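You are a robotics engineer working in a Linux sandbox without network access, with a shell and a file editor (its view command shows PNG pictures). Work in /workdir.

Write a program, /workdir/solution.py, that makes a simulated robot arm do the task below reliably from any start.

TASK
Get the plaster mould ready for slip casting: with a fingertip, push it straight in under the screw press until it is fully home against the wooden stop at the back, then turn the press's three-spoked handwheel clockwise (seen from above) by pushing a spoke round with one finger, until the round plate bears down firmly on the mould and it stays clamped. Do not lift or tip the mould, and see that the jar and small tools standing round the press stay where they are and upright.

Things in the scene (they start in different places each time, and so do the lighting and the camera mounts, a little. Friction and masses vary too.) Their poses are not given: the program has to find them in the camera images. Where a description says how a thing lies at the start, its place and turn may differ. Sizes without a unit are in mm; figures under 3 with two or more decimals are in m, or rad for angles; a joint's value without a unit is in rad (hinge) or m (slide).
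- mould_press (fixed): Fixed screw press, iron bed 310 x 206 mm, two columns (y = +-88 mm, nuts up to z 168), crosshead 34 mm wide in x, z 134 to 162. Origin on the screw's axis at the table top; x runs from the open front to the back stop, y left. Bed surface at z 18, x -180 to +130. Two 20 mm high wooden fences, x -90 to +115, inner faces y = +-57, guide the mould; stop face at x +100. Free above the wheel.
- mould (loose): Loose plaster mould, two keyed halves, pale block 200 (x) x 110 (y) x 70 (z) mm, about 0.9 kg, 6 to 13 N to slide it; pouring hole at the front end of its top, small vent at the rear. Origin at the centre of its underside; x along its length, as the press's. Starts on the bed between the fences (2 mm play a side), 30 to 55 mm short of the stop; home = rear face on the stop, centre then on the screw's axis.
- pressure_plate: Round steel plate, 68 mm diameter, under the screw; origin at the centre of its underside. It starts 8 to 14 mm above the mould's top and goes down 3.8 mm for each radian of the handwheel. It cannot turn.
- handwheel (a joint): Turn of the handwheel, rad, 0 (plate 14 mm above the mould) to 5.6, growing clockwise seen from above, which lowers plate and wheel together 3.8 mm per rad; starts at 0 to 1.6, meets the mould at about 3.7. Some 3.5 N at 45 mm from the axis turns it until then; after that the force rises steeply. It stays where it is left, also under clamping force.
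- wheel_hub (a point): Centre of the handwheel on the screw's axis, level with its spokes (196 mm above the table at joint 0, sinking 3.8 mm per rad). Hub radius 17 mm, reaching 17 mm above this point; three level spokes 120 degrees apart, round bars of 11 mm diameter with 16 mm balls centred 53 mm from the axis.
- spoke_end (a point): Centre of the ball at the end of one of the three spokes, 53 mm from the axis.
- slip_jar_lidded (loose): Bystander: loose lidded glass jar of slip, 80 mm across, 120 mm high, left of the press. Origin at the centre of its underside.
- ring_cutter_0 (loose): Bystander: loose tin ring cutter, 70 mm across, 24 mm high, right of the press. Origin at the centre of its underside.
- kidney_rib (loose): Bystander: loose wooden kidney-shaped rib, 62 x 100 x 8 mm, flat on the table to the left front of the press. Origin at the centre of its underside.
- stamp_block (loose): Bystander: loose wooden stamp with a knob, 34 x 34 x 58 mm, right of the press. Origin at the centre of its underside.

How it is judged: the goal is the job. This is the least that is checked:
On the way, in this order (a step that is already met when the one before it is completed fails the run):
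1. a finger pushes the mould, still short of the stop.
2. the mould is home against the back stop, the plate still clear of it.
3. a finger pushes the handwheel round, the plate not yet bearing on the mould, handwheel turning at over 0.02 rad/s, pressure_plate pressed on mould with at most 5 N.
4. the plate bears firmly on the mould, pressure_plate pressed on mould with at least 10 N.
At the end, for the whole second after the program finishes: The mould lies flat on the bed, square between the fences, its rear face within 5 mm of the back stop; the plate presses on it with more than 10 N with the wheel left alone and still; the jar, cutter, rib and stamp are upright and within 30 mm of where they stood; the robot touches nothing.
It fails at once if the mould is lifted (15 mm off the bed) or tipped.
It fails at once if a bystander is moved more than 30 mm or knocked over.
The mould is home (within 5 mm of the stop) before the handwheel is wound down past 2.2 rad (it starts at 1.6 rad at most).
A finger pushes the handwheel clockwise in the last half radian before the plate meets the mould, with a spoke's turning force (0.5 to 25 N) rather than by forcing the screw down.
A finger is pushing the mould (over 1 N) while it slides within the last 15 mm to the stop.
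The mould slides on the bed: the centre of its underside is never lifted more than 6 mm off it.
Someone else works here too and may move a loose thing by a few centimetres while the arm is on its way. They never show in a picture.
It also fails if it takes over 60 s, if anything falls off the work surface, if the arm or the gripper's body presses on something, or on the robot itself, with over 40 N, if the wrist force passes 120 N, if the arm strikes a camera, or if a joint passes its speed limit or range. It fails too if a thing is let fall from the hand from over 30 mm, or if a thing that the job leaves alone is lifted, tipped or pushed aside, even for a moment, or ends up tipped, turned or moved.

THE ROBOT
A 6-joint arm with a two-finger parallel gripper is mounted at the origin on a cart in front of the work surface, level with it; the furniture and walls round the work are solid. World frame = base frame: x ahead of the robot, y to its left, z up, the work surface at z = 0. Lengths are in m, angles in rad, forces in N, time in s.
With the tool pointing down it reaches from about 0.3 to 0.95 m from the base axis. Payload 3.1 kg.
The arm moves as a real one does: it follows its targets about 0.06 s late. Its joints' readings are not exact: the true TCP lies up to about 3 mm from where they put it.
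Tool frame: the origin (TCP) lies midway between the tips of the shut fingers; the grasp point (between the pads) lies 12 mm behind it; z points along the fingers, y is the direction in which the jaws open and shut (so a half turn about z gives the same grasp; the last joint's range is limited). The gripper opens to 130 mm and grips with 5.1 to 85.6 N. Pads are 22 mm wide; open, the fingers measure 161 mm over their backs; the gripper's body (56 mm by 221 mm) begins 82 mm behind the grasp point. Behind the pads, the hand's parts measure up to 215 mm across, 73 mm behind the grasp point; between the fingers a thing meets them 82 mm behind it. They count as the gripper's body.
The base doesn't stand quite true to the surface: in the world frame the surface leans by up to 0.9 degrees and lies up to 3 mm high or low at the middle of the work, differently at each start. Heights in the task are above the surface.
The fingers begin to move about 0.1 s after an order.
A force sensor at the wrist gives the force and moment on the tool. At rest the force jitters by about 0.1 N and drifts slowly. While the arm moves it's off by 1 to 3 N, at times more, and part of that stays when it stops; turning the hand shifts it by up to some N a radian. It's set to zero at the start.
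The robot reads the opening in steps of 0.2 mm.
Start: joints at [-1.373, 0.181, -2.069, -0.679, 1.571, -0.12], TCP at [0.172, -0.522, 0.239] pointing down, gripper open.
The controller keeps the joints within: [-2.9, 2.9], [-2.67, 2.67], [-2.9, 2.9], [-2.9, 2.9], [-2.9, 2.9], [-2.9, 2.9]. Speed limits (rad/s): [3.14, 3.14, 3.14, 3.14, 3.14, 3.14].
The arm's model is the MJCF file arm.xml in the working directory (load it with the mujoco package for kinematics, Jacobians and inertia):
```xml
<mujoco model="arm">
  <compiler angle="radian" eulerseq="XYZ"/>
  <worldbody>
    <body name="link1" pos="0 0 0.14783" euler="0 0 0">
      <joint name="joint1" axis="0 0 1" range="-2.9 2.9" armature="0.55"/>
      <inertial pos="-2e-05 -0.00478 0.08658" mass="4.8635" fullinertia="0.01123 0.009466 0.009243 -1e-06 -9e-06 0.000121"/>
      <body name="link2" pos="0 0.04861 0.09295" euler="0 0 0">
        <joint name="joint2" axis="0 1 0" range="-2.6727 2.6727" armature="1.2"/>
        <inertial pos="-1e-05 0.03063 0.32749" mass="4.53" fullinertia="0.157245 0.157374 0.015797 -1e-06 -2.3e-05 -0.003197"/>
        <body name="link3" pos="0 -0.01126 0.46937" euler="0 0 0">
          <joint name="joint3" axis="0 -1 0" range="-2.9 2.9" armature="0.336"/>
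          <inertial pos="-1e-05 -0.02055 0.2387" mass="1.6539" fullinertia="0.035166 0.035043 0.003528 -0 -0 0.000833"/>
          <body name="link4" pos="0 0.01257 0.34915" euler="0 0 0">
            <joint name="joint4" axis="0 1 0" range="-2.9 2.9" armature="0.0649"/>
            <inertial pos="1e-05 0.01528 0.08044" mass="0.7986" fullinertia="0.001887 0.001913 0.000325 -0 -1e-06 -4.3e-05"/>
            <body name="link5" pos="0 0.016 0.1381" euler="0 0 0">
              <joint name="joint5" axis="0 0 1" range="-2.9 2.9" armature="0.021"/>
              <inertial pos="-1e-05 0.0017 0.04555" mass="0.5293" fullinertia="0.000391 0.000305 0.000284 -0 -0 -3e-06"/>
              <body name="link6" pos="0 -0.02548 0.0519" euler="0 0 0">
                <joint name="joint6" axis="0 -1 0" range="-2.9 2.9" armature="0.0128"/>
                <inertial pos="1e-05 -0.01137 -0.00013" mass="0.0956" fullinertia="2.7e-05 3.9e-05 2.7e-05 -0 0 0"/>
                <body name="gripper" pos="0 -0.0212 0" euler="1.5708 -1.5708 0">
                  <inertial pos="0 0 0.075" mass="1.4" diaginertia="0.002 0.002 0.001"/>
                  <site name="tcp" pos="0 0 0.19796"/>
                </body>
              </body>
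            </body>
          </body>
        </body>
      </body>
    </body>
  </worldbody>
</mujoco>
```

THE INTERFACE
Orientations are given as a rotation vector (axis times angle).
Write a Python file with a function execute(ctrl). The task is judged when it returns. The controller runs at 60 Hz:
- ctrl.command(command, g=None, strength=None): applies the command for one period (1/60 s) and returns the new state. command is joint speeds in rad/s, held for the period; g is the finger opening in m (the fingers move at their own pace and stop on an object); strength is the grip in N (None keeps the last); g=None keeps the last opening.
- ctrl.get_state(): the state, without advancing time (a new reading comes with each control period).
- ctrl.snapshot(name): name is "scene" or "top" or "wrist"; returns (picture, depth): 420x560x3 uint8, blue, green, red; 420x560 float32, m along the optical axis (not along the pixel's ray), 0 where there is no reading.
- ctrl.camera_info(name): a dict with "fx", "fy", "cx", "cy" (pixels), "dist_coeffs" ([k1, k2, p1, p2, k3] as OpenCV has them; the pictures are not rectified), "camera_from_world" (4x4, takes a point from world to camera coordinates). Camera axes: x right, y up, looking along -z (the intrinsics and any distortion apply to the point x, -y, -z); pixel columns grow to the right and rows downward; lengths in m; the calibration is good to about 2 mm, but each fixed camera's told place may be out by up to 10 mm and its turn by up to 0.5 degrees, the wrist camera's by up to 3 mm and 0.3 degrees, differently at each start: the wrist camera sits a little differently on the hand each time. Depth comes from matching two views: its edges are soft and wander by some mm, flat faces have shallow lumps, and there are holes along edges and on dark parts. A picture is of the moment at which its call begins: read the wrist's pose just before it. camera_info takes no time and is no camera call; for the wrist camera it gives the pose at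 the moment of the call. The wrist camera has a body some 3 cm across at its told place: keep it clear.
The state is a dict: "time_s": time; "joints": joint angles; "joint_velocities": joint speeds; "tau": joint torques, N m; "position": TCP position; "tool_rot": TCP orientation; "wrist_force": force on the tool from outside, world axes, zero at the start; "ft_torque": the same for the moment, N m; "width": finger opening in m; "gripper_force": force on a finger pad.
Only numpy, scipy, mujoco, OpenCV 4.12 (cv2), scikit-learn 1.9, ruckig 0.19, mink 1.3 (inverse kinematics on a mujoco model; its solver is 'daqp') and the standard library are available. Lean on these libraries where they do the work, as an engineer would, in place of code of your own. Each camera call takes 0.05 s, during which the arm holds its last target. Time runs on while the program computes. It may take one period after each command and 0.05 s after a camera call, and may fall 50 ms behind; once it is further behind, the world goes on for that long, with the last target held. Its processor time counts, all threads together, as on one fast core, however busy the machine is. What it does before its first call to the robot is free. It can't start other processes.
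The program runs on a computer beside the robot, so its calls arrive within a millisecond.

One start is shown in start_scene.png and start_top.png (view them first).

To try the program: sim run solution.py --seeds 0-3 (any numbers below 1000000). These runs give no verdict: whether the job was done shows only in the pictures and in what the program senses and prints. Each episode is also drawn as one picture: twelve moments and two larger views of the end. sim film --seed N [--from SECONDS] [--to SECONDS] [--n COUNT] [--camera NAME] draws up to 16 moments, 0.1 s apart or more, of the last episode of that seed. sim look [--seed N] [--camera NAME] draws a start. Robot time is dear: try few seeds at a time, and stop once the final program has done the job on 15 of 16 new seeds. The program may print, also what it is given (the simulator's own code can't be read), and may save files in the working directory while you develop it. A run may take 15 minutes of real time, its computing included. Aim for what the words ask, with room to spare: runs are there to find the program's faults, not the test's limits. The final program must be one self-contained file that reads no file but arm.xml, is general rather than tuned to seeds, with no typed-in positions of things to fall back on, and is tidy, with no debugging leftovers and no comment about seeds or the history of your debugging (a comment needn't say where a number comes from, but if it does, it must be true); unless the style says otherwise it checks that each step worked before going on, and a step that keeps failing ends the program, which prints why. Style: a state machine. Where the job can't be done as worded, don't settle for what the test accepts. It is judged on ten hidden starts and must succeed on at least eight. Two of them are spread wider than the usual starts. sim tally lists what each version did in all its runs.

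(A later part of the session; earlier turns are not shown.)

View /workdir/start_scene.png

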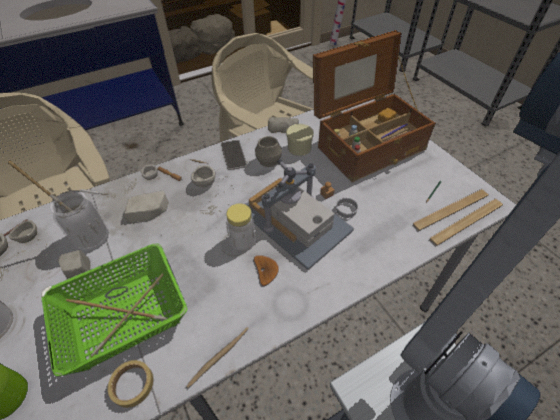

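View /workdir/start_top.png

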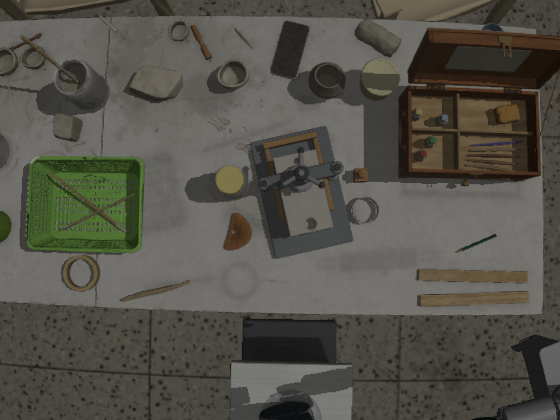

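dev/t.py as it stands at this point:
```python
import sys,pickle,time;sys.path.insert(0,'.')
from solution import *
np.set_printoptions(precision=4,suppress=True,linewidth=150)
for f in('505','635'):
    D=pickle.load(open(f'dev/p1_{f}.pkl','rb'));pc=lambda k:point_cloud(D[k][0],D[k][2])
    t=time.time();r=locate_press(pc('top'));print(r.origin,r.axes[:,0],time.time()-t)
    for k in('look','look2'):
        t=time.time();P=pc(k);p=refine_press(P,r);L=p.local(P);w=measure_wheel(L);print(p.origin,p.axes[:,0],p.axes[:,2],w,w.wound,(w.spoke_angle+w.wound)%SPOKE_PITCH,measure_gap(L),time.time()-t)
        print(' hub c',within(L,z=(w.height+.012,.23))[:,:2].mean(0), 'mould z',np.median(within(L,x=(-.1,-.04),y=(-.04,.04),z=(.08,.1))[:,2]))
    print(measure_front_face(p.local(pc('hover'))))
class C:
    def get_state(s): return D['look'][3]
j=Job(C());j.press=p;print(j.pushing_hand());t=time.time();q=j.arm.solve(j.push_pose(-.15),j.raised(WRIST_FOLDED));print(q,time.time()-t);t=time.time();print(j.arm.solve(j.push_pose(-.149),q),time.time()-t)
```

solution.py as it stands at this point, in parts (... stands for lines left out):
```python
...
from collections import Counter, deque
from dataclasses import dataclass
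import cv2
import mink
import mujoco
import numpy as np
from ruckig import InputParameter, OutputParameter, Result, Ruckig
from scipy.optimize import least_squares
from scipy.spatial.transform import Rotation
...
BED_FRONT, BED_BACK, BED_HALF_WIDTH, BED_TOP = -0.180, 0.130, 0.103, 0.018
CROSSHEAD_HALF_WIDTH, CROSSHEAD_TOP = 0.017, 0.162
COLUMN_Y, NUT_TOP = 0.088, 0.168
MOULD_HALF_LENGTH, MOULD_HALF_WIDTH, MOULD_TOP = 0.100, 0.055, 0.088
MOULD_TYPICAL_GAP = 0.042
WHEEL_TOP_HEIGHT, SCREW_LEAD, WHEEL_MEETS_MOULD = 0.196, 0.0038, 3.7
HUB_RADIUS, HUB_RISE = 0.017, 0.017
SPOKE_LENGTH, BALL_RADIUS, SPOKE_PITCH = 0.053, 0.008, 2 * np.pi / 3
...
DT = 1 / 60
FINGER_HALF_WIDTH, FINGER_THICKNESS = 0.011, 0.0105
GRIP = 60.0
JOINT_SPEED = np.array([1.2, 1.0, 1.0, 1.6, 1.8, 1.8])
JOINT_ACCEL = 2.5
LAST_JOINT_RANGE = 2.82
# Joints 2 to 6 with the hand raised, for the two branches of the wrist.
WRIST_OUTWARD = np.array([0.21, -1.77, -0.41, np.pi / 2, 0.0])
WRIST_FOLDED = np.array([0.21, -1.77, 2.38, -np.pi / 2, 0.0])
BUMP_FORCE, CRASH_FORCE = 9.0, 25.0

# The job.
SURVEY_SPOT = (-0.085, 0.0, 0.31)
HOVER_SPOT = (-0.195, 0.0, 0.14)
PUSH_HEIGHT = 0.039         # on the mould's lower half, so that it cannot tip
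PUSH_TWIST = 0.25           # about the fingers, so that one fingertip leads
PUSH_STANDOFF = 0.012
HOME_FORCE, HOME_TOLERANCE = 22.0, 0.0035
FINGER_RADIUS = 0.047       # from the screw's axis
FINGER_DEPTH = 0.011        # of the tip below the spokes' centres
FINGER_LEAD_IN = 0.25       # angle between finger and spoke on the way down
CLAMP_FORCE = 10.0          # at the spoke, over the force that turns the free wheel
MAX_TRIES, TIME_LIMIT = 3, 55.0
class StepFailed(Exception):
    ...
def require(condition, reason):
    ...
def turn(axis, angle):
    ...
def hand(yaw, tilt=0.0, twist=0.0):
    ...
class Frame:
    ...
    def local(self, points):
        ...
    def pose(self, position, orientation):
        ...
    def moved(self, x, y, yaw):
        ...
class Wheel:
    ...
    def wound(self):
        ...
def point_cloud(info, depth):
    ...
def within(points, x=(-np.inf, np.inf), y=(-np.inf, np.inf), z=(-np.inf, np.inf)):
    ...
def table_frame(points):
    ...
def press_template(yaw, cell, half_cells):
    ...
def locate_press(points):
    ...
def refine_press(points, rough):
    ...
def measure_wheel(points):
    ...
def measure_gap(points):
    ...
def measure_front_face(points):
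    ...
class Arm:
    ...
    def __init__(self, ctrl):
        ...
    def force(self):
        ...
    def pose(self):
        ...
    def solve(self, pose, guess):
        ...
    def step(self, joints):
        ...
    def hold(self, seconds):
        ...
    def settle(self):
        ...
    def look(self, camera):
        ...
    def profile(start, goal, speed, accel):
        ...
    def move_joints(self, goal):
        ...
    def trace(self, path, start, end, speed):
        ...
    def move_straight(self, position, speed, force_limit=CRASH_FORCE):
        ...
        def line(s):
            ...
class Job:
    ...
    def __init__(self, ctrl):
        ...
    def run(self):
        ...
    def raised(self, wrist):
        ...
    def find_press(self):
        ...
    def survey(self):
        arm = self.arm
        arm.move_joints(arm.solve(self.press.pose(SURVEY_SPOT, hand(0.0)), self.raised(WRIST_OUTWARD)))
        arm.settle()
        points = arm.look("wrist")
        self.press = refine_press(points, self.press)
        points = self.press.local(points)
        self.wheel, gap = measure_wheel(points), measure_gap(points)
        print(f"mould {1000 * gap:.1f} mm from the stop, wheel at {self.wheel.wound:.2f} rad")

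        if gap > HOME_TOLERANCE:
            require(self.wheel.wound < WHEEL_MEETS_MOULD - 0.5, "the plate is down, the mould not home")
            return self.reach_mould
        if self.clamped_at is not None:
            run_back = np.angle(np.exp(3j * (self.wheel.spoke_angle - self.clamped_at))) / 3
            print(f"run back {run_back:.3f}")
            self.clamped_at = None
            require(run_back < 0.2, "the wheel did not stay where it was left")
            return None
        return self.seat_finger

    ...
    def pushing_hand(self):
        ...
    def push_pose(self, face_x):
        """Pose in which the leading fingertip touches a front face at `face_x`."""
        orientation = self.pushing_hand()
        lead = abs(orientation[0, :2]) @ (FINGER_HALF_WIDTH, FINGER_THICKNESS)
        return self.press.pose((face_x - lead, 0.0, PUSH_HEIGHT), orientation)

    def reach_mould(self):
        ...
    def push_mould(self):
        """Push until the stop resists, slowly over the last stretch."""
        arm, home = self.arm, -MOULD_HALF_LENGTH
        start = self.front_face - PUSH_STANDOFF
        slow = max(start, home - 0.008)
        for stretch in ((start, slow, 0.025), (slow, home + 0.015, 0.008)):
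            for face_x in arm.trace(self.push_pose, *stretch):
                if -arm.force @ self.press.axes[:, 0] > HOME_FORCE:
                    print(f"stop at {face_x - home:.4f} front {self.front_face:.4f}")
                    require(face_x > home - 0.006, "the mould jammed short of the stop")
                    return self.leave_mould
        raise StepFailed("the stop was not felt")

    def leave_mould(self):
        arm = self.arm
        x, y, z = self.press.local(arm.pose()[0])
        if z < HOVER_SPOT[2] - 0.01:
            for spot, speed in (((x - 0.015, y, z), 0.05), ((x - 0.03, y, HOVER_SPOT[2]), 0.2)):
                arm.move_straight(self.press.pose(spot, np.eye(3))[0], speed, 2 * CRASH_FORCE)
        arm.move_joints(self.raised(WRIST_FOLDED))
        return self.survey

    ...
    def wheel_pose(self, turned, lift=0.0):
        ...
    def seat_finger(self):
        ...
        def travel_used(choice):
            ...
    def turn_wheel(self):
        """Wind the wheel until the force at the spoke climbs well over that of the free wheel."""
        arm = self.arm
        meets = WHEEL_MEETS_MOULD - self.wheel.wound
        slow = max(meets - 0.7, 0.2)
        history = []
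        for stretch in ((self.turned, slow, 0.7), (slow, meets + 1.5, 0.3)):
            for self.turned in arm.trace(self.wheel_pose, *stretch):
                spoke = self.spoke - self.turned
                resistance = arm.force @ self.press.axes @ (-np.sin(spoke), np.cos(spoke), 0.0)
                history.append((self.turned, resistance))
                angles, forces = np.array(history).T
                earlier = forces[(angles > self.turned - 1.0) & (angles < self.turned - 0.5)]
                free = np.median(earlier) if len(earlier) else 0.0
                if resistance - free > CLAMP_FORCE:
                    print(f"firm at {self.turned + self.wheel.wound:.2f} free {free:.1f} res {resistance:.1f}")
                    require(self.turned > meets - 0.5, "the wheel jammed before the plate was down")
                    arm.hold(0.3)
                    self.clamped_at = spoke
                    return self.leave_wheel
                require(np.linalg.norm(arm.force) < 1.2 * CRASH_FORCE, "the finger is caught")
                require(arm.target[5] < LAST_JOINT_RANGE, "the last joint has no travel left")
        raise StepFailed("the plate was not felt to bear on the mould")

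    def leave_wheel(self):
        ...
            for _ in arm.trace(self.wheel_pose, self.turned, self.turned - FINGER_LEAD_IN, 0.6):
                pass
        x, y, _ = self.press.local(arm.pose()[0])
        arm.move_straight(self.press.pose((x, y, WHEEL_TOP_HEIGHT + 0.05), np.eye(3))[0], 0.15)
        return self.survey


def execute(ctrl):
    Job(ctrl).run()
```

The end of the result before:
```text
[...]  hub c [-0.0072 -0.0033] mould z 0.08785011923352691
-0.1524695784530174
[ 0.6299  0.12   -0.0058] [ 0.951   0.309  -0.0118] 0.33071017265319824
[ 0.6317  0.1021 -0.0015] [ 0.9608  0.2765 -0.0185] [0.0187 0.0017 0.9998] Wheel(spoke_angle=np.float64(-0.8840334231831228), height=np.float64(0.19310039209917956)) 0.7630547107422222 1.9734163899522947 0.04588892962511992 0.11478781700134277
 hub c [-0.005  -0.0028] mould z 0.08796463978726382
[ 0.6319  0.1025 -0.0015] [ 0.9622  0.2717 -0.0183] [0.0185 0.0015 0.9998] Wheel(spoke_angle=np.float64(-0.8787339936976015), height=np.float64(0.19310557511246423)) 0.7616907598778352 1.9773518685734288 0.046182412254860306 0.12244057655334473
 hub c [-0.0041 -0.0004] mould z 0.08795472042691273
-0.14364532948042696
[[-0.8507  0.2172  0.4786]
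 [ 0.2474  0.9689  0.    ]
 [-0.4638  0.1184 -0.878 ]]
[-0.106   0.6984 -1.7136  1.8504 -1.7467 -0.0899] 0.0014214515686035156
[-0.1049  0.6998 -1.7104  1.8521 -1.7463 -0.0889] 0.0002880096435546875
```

```bash
cd /workdir; python - <<'E'
s=open('solution.py').read()
s=s.replace("PUSH_HEIGHT = 0.039 ","PUSH_HEIGHT = 0.045 ").replace("PUSH_TWIST = 0.25 ","PUSH_TWIST = -0.25")
s=s.replace("""        lead = abs(orientation[0, :2]) @ (FINGER_HALF_WIDTH, FINGER_THICKNESS)
        return self.press.pose((face_x - lead, 0.0, PUSH_HEIGHT), orientation)""","""        corner = np.sign(orientation[0]) * (FINGER_HALF_WIDTH, FINGER_THICKNESS, 0.0)
        return self.press.pose((face_x, 0.0, PUSH_HEIGHT) - orientation @ corner, orientation)""")
open('solution.py','w').write(s)
E
sed -i 's/within(L,z=(w.height+.012,.23))/within(L,x=(-.03,.03),z=(w.height+.012,.23))/' dev/t.py; python dev/t.py | grep hub
cat > dev/mk.sh <<'X'
# solution + a logging proxy
cd /workdir; sed 's/^def execute(ctrl)/def _execute(ctrl)/' solution.py > dev/logged.py; cat >> dev/logged.py <<'E'

import pickle,sys
class Proxy:
    def __init__(s,c): s.c=c; s.log=[]; s.snaps=[]; s.job=None
    def __getattr__(s,n): return getattr(s.c,n)
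    def command(s,*a,**k):
        st=s.c.command(*a,**k); f=sys._getframe(); 
        while f.f_back.f_code.co_name!='run': f=f.f_back
        s.log.append((f.f_code.co_name,st,s.job.turned,s.job.spoke,s.job.press,s.job.wheel,s.job.arm.force_zero,s.job.arm.target)); return st
    def snapshot(s,n):
        i=s.c.camera_info(n); r=s.c.snapshot(n); s.snaps.append((n,i)+tuple(r)); return r
def execute(ctrl):
    p=Proxy(ctrl); p.job=Job(p)
    try: p.job.run()
    finally:
        o=p.job.press.origin; name='%d_%d'%(o[0]*1000,o[1]*1000); print('log',name)
        pickle.dump(([(n,st,t,sp,pr.origin,pr.axes,w and w.wound,z,q) for n,st,t,sp,pr,w,z,q in p.log],p.snaps),open('/workdir/dev/log_%s.pkl'%name,'wb'))
E
X
sh dev/mk.sh; sim run dev/logged.py --seeds 3
```

```text
 hub c [-0.0003  0.0001] mould z 0.08790080593770289
 hub c [-0.0005 -0.0001] mould z 0.08785011923352691
 hub c [-0.0003 -0.0005] mould z 0.08796463978726382
 hub c [-0.0003 -0.0007] mould z 0.08795472042691273
seed 3: ran (34.33 s, 0.27 s of it while the program computed)
  peaks (forces smoothed over 0.04 s; joint_speed as a share of its limit): {'wrist_N': 25.24, 'joint_speed': 0.64}
  printed:
    mould 52.1 mm from the stop, wheel at 1.17 rad
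    stop at 0.0121 front -0.1522
    mould -0.1 mm from the stop, wheel at 1.16 rad
    firm at 3.74 free 2.5 res 12.6
    mould -0.6 mm from the stop, wheel at 3.61 rad
    run back 0.075
    Done: the mould is home and clamped.
    log 502_28
seed 3 drawn, picture: /workdir/pics/film_4_3.png
1 run
```

View /workdir/pics/film_4_3.png

```bash
cd /workdir; cat > dev/l.py <<'E'
import sys,pickle,numpy as np
from scipy.spatial.transform import Rotation as R
np.set_printoptions(precision=1,suppress=True,linewidth=170)
L,S=pickle.load(open(f'dev/log_{sys.argv[1]}.pkl','rb'));last=None;k=0
for i,(n,st,t,sp,o,A,w,z,q) in enumerate(L):
    if n!=last: print('---',n,round(st['time_s'],2));last=n;k=0
    k+=1;F=(st['wrist_force']-z)@A;p=(st['position']-o)@A*1000
    nxt=[l[0] for l in L[i:i+50]]
    if n=='push_mould' and k%8==0 or n=='leave_mould' and k<40 and k%5==0: print(round(st['time_s'],2),p,F)
    if n=='turn_wheel' and (k%12==0 or ('leave_wheel' in nxt and k%3==0)) or n=='leave_wheel' and k<50 and k%4==0:
        a=sp-t;am=np.arctan2(p[1],p[0])-np.arctan2(18.5,47);lag=np.angle(np.exp(1j*(am-a)));Rz=R.from_euler('z',a).as_matrix();print('%.2f cmd %.3f meas %.3f'%(st['time_s'],t+w,t+w-lag),p@Rz,F@Rz,'q6 %.2f'%q[5])
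E
python dev/l.py 502_28
```

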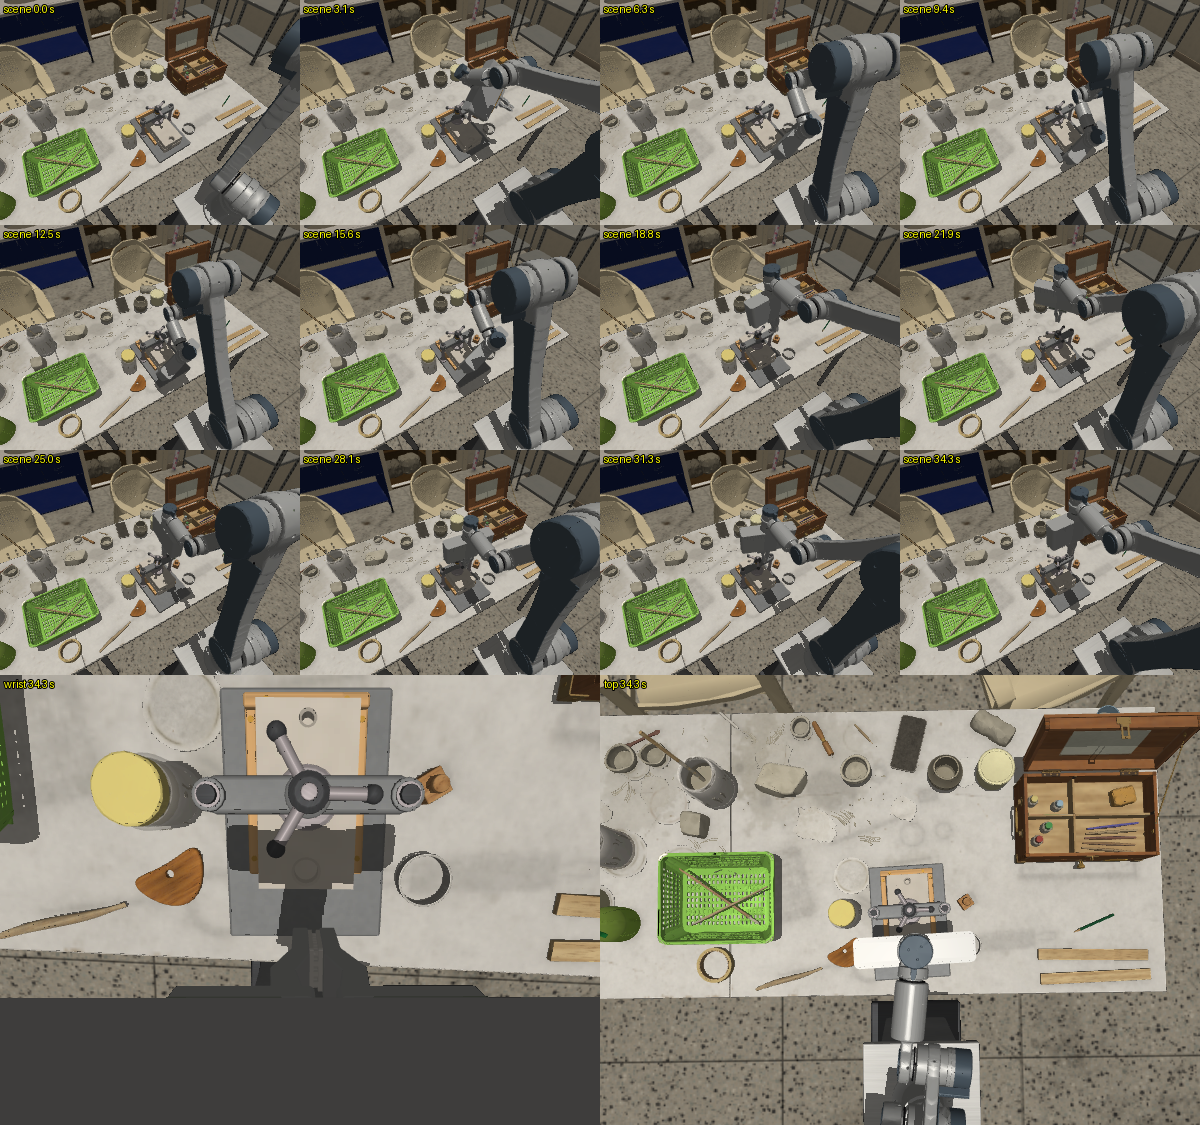

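```text
--- survey 0.19
--- reach_mould 2.24
--- push_mould 8.59
8.71 [-176.6    7.6   40. ] [ 0.1  0.1 -0. ]
8.84 [-175.8    7.6   39.8] [-0.6  0.3  0. ]
8.97 [-172.5    7.6   40. ] [ 0.8 -0.2  0.1]
9.11 [-168.9    7.6   40. ] [ 0.4  0.2 -0.1]
9.24 [-165.5    7.6   40.1] [-0.3  0.2  0.2]
9.38 [-162.3    7.6   40.1] [-1.8  0.1  0. ]
9.51 [-159.9    7.8   40.1] [-2.4 -0.3  1. ]
9.64 [-156.     7.7   40.1] [-3.   0.5  0.7]
9.78 [-152.4    7.7   40.1] [-3.   0.3  1. ]
9.91 [-149.     7.6   40.1] [-2.7  0.   1.2]
10.04 [-145.6    7.6   40.1] [-3.   0.7  0.7]
10.18 [-142.2    7.6   40.1] [-3.3  0.1  1.1]
10.31 [-138.9    7.6   40.1] [-3.7 -0.3  1.4]
10.44 [-135.6    7.6   40.1] [-4. -0.  1.]
10.57 [-132.2    7.6   40.1] [-3.3  0.3  1.4]
10.71 [-128.9    7.6   40.1] [-2.8  0.1  1.6]
10.84 [-125.6    7.6   40.1] [-3.5  0.5  1.8]
10.97 [-122.3    7.6   40.1] [-3.   0.1  2.3]
11.11 [-120.5    7.6   40.1] [-3.3  0.1  2.4]
11.24 [-120.3    7.6   40.1] [-3.4  0.1  2.5]
11.38 [-120.3    7.6   40.2] [-3.6  0.2  2.5]
11.51 [-119.6    7.6   40.1] [-3.5  0.3  2.4]
11.64 [-118.5    7.6   40.1] [-3.5 -0.   2.6]
11.78 [-117.4    7.6   40.1] [-3.8  0.   2.6]
11.91 [-116.4    7.6   40.1] [-3.4  0.   2.8]
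12.04 [-115.3    7.6   40.1] [-3.7  0.2  2.7]
12.18 [-114.3    7.6   40.1] [-3.6  0.2  3.1]
12.31 [-113.2    7.6   40.1] [-3.8  0.2  3.2]
12.44 [-112.1    7.6   40.1] [-3.6  0.   2.9]
12.57 [-111.     7.6   40.1] [-3.6  0.3  2.9]
12.71 [-110.     7.6   40.1] [-3.6  0.4  3. ]
12.84 [-109.8    7.6   40.2] [-6.6 -0.2  4.3]
12.97 [-109.7    7.6   40.2] [-8.4 -0.2  5. ]
13.11 [-109.5    7.6   40.2] [-10.6  -0.3   5.9]
13.24 [-109.5    7.6   40.3] [-11.5  -0.3   5.1]
13.38 [-109.4    7.6   40.3] [-13.5  -0.5   6.5]
13.51 [-109.3    7.6   40.3] [-15.9  -0.2   7.3]
13.64 [-109.2    7.6   40.3] [-18.   -0.4   8.4]
13.78 [-109.1    7.4   40.3] [-20.5  -0.6   9.7]
--- leave_mould 13.91
13.97 [-109.     7.3   40.3] [-22.9  -0.9  10.9]
14.06 [-109.     7.3   40.3] [-22.9  -0.9  11. ]
14.14 [-109.1    7.3   40.3] [-18.8  -1.2  13.3]
14.22 [-109.3    7.2   40.1] [-11.1  -0.6  10.9]
14.31 [-109.7    7.2   39.6] [-4.1  0.4  4.1]
14.39 [-110.7    7.2   39.3] [ 0.3 -0.   0.1]
14.47 [-113.     7.3   39.5] [-0.3  0.2  0.1]
--- survey 16.52
--- seat_finger 19.52
--- turn_wheel 23.62
23.81 cmd 0.929 meas 0.940 [ 47.7  18.2 180.3] [0. 0. 0.] q6 -2.36
24.01 cmd 1.048 meas 1.007 [ 45.5  20.  179. ] [-0.1  0.5 -0.1] q6 -2.25
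24.21 cmd 1.188 meas 1.151 [ 45.6  19.9 179. ] [ 1.6  2.6 -1.2] q6 -2.12
24.41 cmd 1.328 meas 1.284 [ 45.5  20.3 178.7] [ 0.7  2.8 -2.1] q6 -1.99
24.61 cmd 1.468 meas 1.429 [ 45.5  20.  178.1] [ 0.7  3.4 -1.6] q6 -1.86
24.81 cmd 1.608 meas 1.574 [ 45.5  19.7 177.4] [ 0.4  2.9 -2.7] q6 -1.73
25.01 cmd 1.748 meas 1.718 [ 45.5  19.5 176.8] [-0.9  2.8 -2.5] q6 -1.60
25.21 cmd 1.888 meas 1.861 [ 45.5  19.3 176.4] [-0.7  2.5 -2.5] q6 -1.46
25.41 cmd 2.028 meas 2.002 [ 45.5  19.3 176. ] [-1.9  2.3 -2.8] q6 -1.33
25.61 cmd 2.168 meas 2.143 [ 45.6  19.2 175.5] [-1.3  2.6 -2.3] q6 -1.19
25.81 cmd 2.308 meas 2.279 [ 45.8  19.5 175.3] [-2.8  2.5 -1. ] q6 -1.04
26.01 cmd 2.448 meas 2.413 [ 46.1  20.  175. ] [-2.8  1.7 -2.3] q6 -0.90
26.21 cmd 2.588 meas 2.538 [ 46.6  21.1 174.7] [-3.2  2.5 -0.9] q6 -0.76
26.41 cmd 2.728 meas 2.660 [ 47.3  22.4 174.2] [-2.3  3.3 -0.4] q6 -0.61
26.61 cmd 2.868 meas 2.794 [ 47.1  22.7 173.7] [-0.7  3.3  0.7] q6 -0.46
26.81 cmd 2.982 meas 2.914 [ 47.1  22.3 173.1] [-0.6  2.6  1.5] q6 -0.34
27.01 cmd 3.000 meas 2.959 [ 47.4  20.9 173. ] [0.2 2.5 0.1] q6 -0.32
27.21 cmd 3.015 meas 2.994 [ 47.5  19.9 173. ] [ 0.9  2.7 -2.1] q6 -0.30
27.41 cmd 3.070 meas 3.060 [ 47.5  19.3 172.8] [ 0.   2.1 -2.9] q6 -0.24
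27.61 cmd 3.130 meas 3.122 [ 47.5  19.2 172.5] [-1.4  2.9 -3.4] q6 -0.17
27.81 cmd 3.190 meas 3.181 [ 47.5  19.2 172.3] [-0.6  3.4 -2.8] q6 -0.11
28.01 cmd 3.250 meas 3.241 [ 47.4  19.2 172.1] [-0.4  2.6 -3.5] q6 -0.04
28.21 cmd 3.310 meas 3.300 [ 47.4  19.2 171.9] [-0.8  2.8 -3.4] q6 0.02
28.41 cmd 3.370 meas 3.359 [ 47.4  19.3 171.7] [-1.   2.4 -2.4] q6 0.09
28.61 cmd 3.430 meas 3.418 [ 47.4  19.3 171.5] [-1.   2.8 -3. ] q6 0.16
28.81 cmd 3.490 meas 3.478 [ 47.4  19.3 171.4] [-0.7  2.6 -2.4] q6 0.22
29.01 cmd 3.550 meas 3.537 [ 47.4  19.3 171.4] [-1.5  2.5 -2.7] q6 0.29
29.16 cmd 3.595 meas 3.582 [ 47.4  19.4 171.4] [-0.7  2.3 -2.8] q6 0.34
29.21 cmd 3.610 meas 3.597 [ 47.5  19.4 171.5] [-0.5  2.9 -2.8] q6 0.36
29.26 cmd 3.625 meas 3.612 [ 47.5  19.4 171.5] [-0.9  2.4 -2. ] q6 0.37
29.31 cmd 3.640 meas 3.627 [ 47.5  19.4 171.6] [-0.9  2.3 -1.4] q6 0.39
29.36 cmd 3.655 meas 3.641 [ 47.6  19.5 171.6] [-1.4  2.7 -1.6] q6 0.41
29.41 cmd 3.670 meas 3.656 [ 47.6  19.5 171.6] [-1.7  2.4 -1.3] q6 0.42
29.46 cmd 3.685 meas 3.669 [ 47.6  19.6 171.5] [-1.8  2.6 -1.4] q6 0.44
29.51 cmd 3.700 meas 3.672 [ 47.5  20.2 171.4] [-1.8  7.2  0.5] q6 0.46
29.56 cmd 3.715 meas 3.675 [ 47.3  20.8 171.4] [-0.9  9.6  3.1] q6 0.47
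29.61 cmd 3.730 meas 3.677 [ 47.1  21.5 171.3] [ 0.2 12.4  5.7] q6 0.49
29.66 cmd 3.740 meas 3.679 [ 47.   21.9 171.2] [ 1.1 15.4  8. ] q6 0.50
29.71 cmd 3.740 meas 3.680 [ 47.1  21.9 171.2] [ 1.7 15.8  9.2] q6 0.50
29.76 cmd 3.740 meas 3.680 [ 47.1  21.9 171.2] [ 1.9 15.8  9.2] q6 0.50
29.81 cmd 3.740 meas 3.680 [ 47.1  21.9 171.2] [ 2.  15.9  9.2] q6 0.50
29.86 cmd 3.740 meas 3.680 [ 47.1  21.9 171.2] [ 2.  15.8  9.2] q6 0.50
29.91 cmd 3.740 meas 3.680 [ 47.1  21.9 171.2] [ 1.9 15.6  9.3] q6 0.50
--- leave_wheel 29.94
29.99 cmd 3.740 meas 3.680 [ 47.1  21.9 171.2] [ 2.  15.6  9.3] q6 0.50
30.06 cmd 3.740 meas 3.680 [ 47.1  21.9 171.2] [ 1.7 15.2  9. ] q6 0.50
30.12 cmd 3.740 meas 3.680 [ 47.   21.8 171.3] [-0.4 14.   7.8] q6 0.48
30.19 cmd 3.740 meas 3.677 [ 46.8  21.9 171.3] [-0.6  8.6  4.7] q6 0.45
30.26 cmd 3.740 meas 3.673 [ 46.4  22.  171.4] [-0.6  3.4  2.3] q6 0.41
30.32 cmd 3.740 meas 3.664 [ 46.1  22.3 171.3] [ 0.5  0.6 -0.8] q6 0.37
30.39 cmd 3.740 meas 3.643 [ 45.4  23.2 171.4] [ 0.2  0.7 -0.1] q6 0.32
30.46 cmd 3.740 meas 3.612 [ 44.4  24.4 171.6] [-0.4  0.7 -0.4] q6 0.28
30.52 cmd 3.740 meas 3.577 [ 43.4  25.8 171.8] [ 0.2  0.2 -0.6] q6 0.25
30.59 cmd 3.740 meas 3.547 [ 42.5  27.1 171.9] [-0.4  0.4  0.3] q6 0.23
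30.66 cmd 3.740 meas 3.526 [ 41.8  28.  172. ] [-0.2  0.1  0.5] q6 0.22
30.73 cmd 3.740 meas 3.518 [ 41.6  28.3 172. ] [ 0.2 -0.1  0.4] q6 0.22
--- survey 31.59
```

```bash
cd /workdir; python - <<'E'
s=open('solution.py').read()
s=s.replace("""        for stretch in ((start, slow, 0.025), (slow, home + 0.015, 0.008)):
            for face_x in arm.trace(self.push_pose, *stretch):
                if -arm.force @ self.press.axes[:, 0] > HOME_FORCE:
                    print(f"stop at {face_x - home:.4f} front {self.front_face:.4f}")
                    require(face_x > home - 0.006, "the mould jammed short of the stop")
                    return self.leave_mould
""","""        inward = self.press.axes[:, 0]
        for stretch in ((start, slow, 0.025), (slow, home + ARM_GIVE, 0.012)):
            for _ in arm.trace(self.push_pose, *stretch):
                if -arm.force @ inward > HOME_FORCE:
                    short = (self.push_pose(home)[0] - arm.state["position"]) @ inward
                    require(short < 0.008, "the mould jammed short of the stop")
                    return self.leave_mould
""")
s=s.replace("BUMP_FORCE, CRASH_FORCE = 9.0, 25.0\n","BUMP_FORCE, CRASH_FORCE = 9.0, 25.0\nARM_GIVE = 0.030            # the most that a target may lead the TCP in a hard push\n")
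s=s.replace("""        x, y, z = self.press.local(arm.pose()[0])
        if z < HOVER""","""        x, y, z = self.press.local(arm.state["position"])
        if z < HOVER""").replace("(x - 0.015, y, z), 0.05), ((x - 0.03, y","(x - 0.01, y, z), 0.05), ((x - 0.025, y")
s=s.replace("""                    print(f"firm at {self.turned + self.wheel.wound:.2f} free {free:.1f} res {resistance:.1f}")
""","""                    print(f"wheel firm with {resistance:.1f} N at the spoke ({free:.1f} N while free)")
""").replace("""            print(f"run back {run_back:.3f}")\n""","")
s=s.replace("require(run_back < 0.2,","require(run_back < 0.3,")
open('solution.py','w').write(s)
E
sed 's/^def execute(ctrl)/def _execute(ctrl)/' solution.py > dev/pull.py; cat >> dev/pull.py <<'E'

class G:
    g=0.0
    def __init__(s,c): s.c=c
    def __getattr__(s,n): return getattr(s.c,n)
    def command(s,v,g,strength): return s.c.command(v,g=s.g,strength=80)
def execute(ctrl):
    np.set_printoptions(precision=1,suppress=True)
    c=G(ctrl); j=Job(c); j.run(); a=j.arm; P=j.press; H=hand(np.pi,.45); c.g=.13
    a.move_joints(j.raised(WRIST_FOLDED)); a.move_joints(a.solve(P.pose((-.12,0,.14),H),a.target)); a.settle()
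    a.move_straight(P.pose((-.078,0,.058),H)[0],.06,12); a.settle(); c.g=0.09; a.hold(1.0); print(a.state['time_s'],a.state['width'],a.state['gripper_force'])
    for k,x in enumerate(a.trace(lambda x:P.pose((x,0,.058),H),-.078,-.108,.01)):
        if k%10==0: print('%.1f'%(x*1000),P.local(a.state['position'])*1000,a.force@P.axes)
        if np.linalg.norm(a.force)>50: break
E
sim run dev/pull.py --seeds 1
```

```text
seed 1: ran (44.3 s, 0.12 s of it while the program computed)
  peaks (forces smoothed over 0.04 s; joint_speed as a share of its limit): {'wrist_N': 27.49, 'joint_speed': 0.63}
  printed:
    mould 45.2 mm from the stop, wheel at 0.82 rad
    mould 0.6 mm from the stop, wheel at 0.76 rad
    wheel firm with 13.6 N at the spoke (3.2 N while free)
    mould 0.7 mm from the stop, wheel at 3.53 rad
    Done: the mould is home and clamped.
    39.6167 0.106704 84.99434968263813
    -78.0 [-77.6  -1.1  58.4] [ 0.6  0.2 -1.3]
    -78.3 [-77.6  -1.1  58.3] [-2.1  0.9  7. ]
    -79.7 [-77.6  -1.1  58.3] [ 1.7 -0.2  7.8]
    -81.3 [-77.6  -1.1  58.3] [7.9 0.  5.4]
    -83.0 [-77.6  -1.1  58.4] [14.2 -1.   3. ]
    -84.7 [-77.6  -1.1  58.4] [16.7 -1.6 -1.5]
    -86.3 [-77.5  -1.1  58.4] [19.4 -2.3 -5.4]
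    -88.0 [-77.8  -1.1  58.5] [24.2 -2.4 -6.9]
    -89.7 [-79.4  -0.9  58.5] [23.9 -2.7 -6.6]
    -91.3 [-81.   -0.7  58.4] [24.  -2.5 -6.8]
    -93.0 [-82.6  -0.6  58.4] [24.  -2.  -6.9]
    -94.7 [-84.3  -0.4  58.4] [23.4 -1.8 -6.7]
    -96.3 [-85.9  -0.3  58.4] [23.6 -1.5 -7.6]
    -98.0 [-87.6  -0.2  58.4] [23.5 -1.3 -7.3]
    -99.7 [-89.3  -0.2  58.4] [23.5 -1.3 -7.5]
    -101.3 [-90.9  -0.1  58.4] [23.3 -1.4 -7.6]
    -103.0 [-92.6  -0.   58.4] [23.6 -1.5 -7.7]
    -104.7 [-94.3   0.   58.3] [23.4 -1.3 -8.1]
    -106.3 [-95.9   0.1  58.3] [23.2 -1.2 -8.2]
    -107.7 [-97.5   0.1  58.3] [23.1 -1.5 -8.6]
    -108.0 [-98.1   0.2  58.3] [22.9 -1.3 -8.7]
seed 1 drawn, picture: /workdir/pics/film_5_1.png
1 run
```

```bash
cd /workdir; sh dev/mk.sh; sim run dev/logged.py --seeds 1,2,15; cat > dev/s.py <<'E'
import glob,pickle,numpy as np
np.set_printoptions(precision=1,suppress=True,linewidth=170)
for f in sorted(glob.glob('dev/log_*.pkl')):
    L,S=pickle.load(open(f,'rb'));print(f)
    for name in('survey','reach_mould','push_mould','seat_finger','turn_wheel','leave_wheel'):
        r=[l for l in L if l[0]==name];F=np.array([(l[1]['wrist_force']-l[7])@l[5] for l in r]);p=np.array([(l[1]['position']-l[4])@l[5]*1000 for l in r]);q=np.array([l[8] for l in r])
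        Fs=(F[2:]+F[1:-1]+F[:-2])/3
        print(' ',name,'maxF %.1f'%np.linalg.norm(Fs,axis=1).max(),'q4max %.2f q6 %.2f..%.2f'%(q[:,3].max(),q[:,5].min(),q[:,5].max()),end=' ')
        if name=='push_mould': k=(p[:,0]>-128)&(p[:,0]<-118);print('slide',np.median(F[k],0),'end',p[-1],F[-1],end='')
        if name=='reach_mould': print('descent maxF %.1f'%np.linalg.norm(Fs[-140:-20],axis=1).max(),end='')
        if name=='seat_finger': print('descent maxF %.1f'%np.linalg.norm(Fs[-100:-20],axis=1).max(),end='')
        if name=='turn_wheel': print('min z %.1f'%p[:,2].min(),end='')
        print()
E
python dev/s.py
```

```text
seed 1: ran (33.73 s, 0.23 s of it while the program computed)
  peaks (forces smoothed over 0.04 s; joint_speed as a share of its limit): {'wrist_N': 27.31, 'joint_speed': 0.63}
  printed:
    mould 45.6 mm from the stop, wheel at 0.81 rad
    mould 0.4 mm from the stop, wheel at 0.74 rad
    wheel firm with 13.3 N at the spoke (2.9 N while free)
    mould 0.5 mm from the stop, wheel at 3.55 rad
    Done: the mould is home and clamped.
    log 631_102
seed 2: ran (33.63 s, 0.2 s of it while the program computed)
  peaks (forces smoothed over 0.04 s; joint_speed as a share of its limit): {'wrist_N': 25.62, 'joint_speed': 0.64}
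  printed:
    mould 38.7 mm from the stop, wheel at 0.32 rad
    mould -0.2 mm from the stop, wheel at 0.23 rad
    wheel firm with 13.6 N at the spoke (2.3 N while free)
    mould -0.2 mm from the stop, wheel at 3.49 rad
    Done: the mould is home and clamped.
    log 515_-94
seed 15: ran (33.09 s, 0.14 s of it while the program computed)
  peaks (forces smoothed over 0.04 s; joint_speed as a share of its limit): {'wrist_N': 27.18, 'joint_speed': 0.63}
  printed:
    mould 41.0 mm from the stop, wheel at 0.45 rad
    mould -0.3 mm from the stop, wheel at 0.49 rad
    wheel firm with 12.6 N at the spoke (2.1 N while free)
    mould -0.3 mm from the stop, wheel at 3.39 rad
    Done: the mould is home and clamped.
    log 679_-10
seed 1 drawn, picture: /workdir/pics/film_8_1.png
seed 2 drawn, picture: /workdir/pics/film_8_2.png
seed 15 drawn, picture: /workdir/pics/film_8_15.png
3 run
dev/log_502_28.pkl
  survey maxF 4.3 q4max 2.38 q6 -0.17..0.22 
  reach_mould maxF 4.7 q4max 2.38 q6 -0.54..-0.00 descent maxF 1.5
  push_mould maxF 24.6 q4max 1.80 q6 -0.48..-0.42 slide [-3.5  0.2  2.5] end [-109.     7.3   40.3] [-22.6  -1.   10.5]
  seat_finger maxF 2.3 q4max -0.45 q6 -2.38..-0.16 descent maxF 1.4
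  turn_wheel maxF 18.4 q4max -0.89 q6 -2.38..0.50 min z 171.2
  leave_wheel maxF 18.3 q4max -0.70 q6 0.22..0.50 
dev/log_515_-94.pkl
  survey maxF 4.3 q4max 2.38 q6 -0.12..1.21 
  reach_mould maxF 4.0 q4max 2.38 q6 -0.39..0.00 descent maxF 2.0
  push_mould maxF 24.3 q4max 1.84 q6 -0.34..-0.32 slide [-2.7 -0.2  0.5] end [-106.9    7.5   40. ] [-22.7  -2.    9.8]
  seat_finger maxF 2.1 q4max -0.45 q6 -1.90..-0.08 descent maxF 1.2
  turn_wheel maxF 22.1 q4max -0.86 q6 -1.90..1.45 min z 172.1
  leave_wheel maxF 21.4 q4max -0.66 q6 1.21..1.45 
dev/log_631_102.pkl
  survey maxF 6.4 q4max 2.38 q6 -0.27..1.10 
  reach_mould maxF 5.6 q4max 2.38 q6 -0.62..-0.00 descent maxF 2.1
  push_mould maxF 25.7 q4max 1.96 q6 -0.57..-0.52 slide [-2.2  0.1  0.8] end [-107.     7.6   38.7] [-23.   -2.   12.8]
  seat_finger maxF 2.3 q4max -0.42 q6 -1.62..-0.25 descent maxF 1.0
  turn_wheel maxF 19.8 q4max -0.68 q6 -1.62..1.33 min z 171.8
  leave_wheel maxF 19.3 q4max -0.52 q6 1.10..1.33 
dev/log_679_-10.pkl
  survey maxF 5.0 q4max 2.38 q6 -0.12..0.50 
  reach_mould maxF 5.1 q4max 2.38 q6 -0.00..0.16 descent maxF 1.8
  push_mould maxF 25.8 q4max 1.98 q6 -0.02..0.01 slide [-3.   0.1  1.3] end [-107.9    7.3   38.3] [-22.8  -0.6  13.5]
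  seat_finger maxF 2.8 q4max -0.43 q6 -2.54..0.18 descent maxF 1.3
  turn_wheel maxF 18.3 q4max -0.63 q6 -2.53..0.77 min z 172.2
  leave_wheel maxF 18.1 q4max -0.59 q6 0.50..0.77
```

```bash
cd /workdir; sim film --seed 2 --from 6 --to 15 --n 6 --camera wrist; sim film --seed 2 --from 22 --to 31 --n 9 --camera wrist
```

View /workdir/pics/film_8_2.png

```text
picture: /workdir/pics/part_0_2.png
picture: /workdir/pics/part_1_2.png
```

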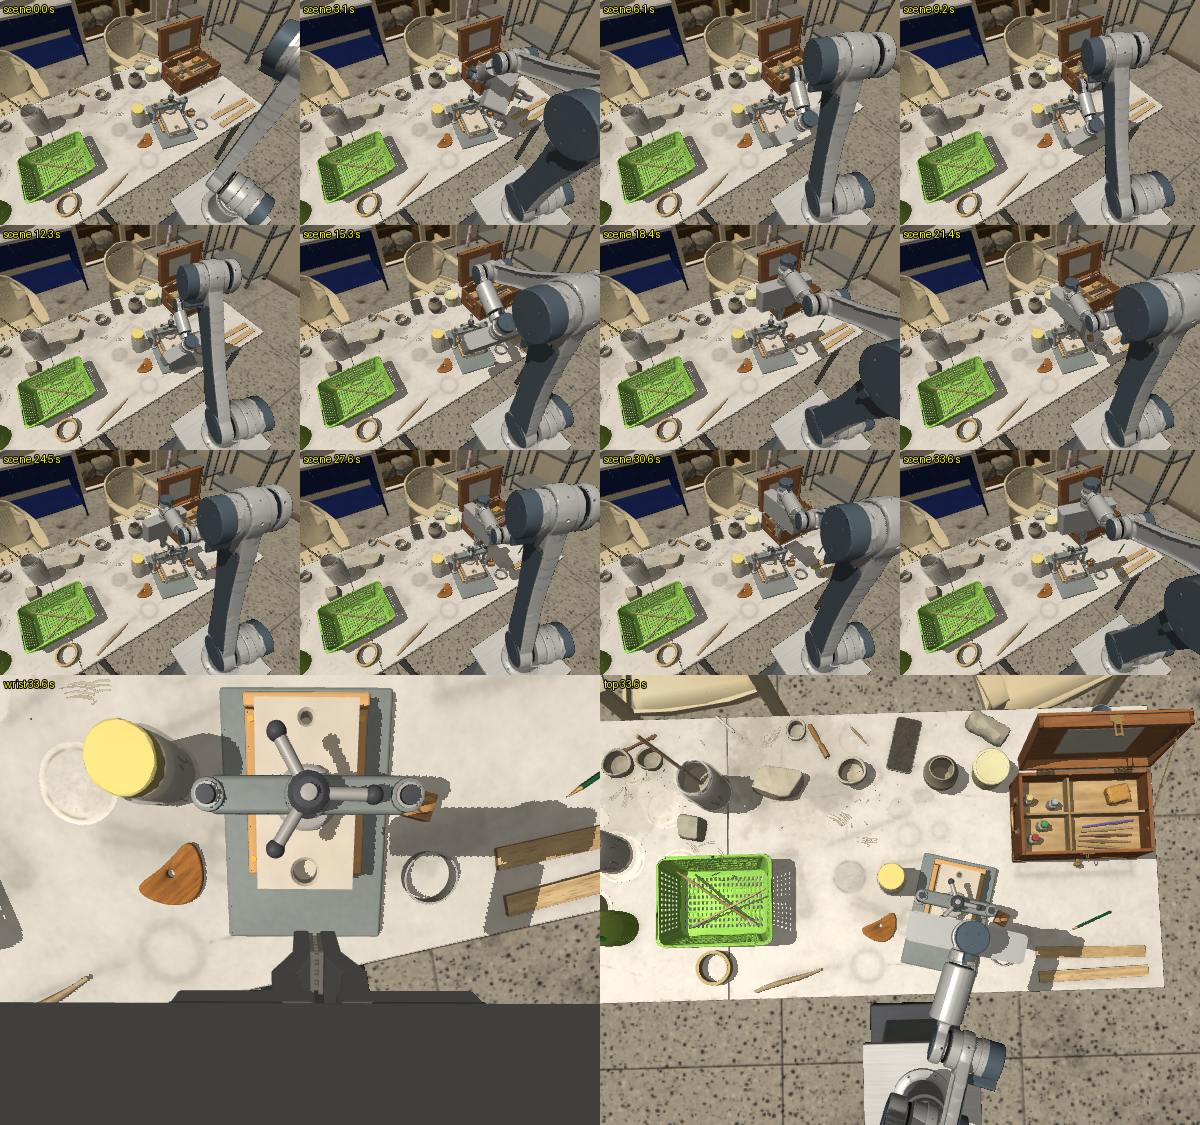

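View /workdir/pics/part_0_2.png

View /workdir/pics/part_1_2.png

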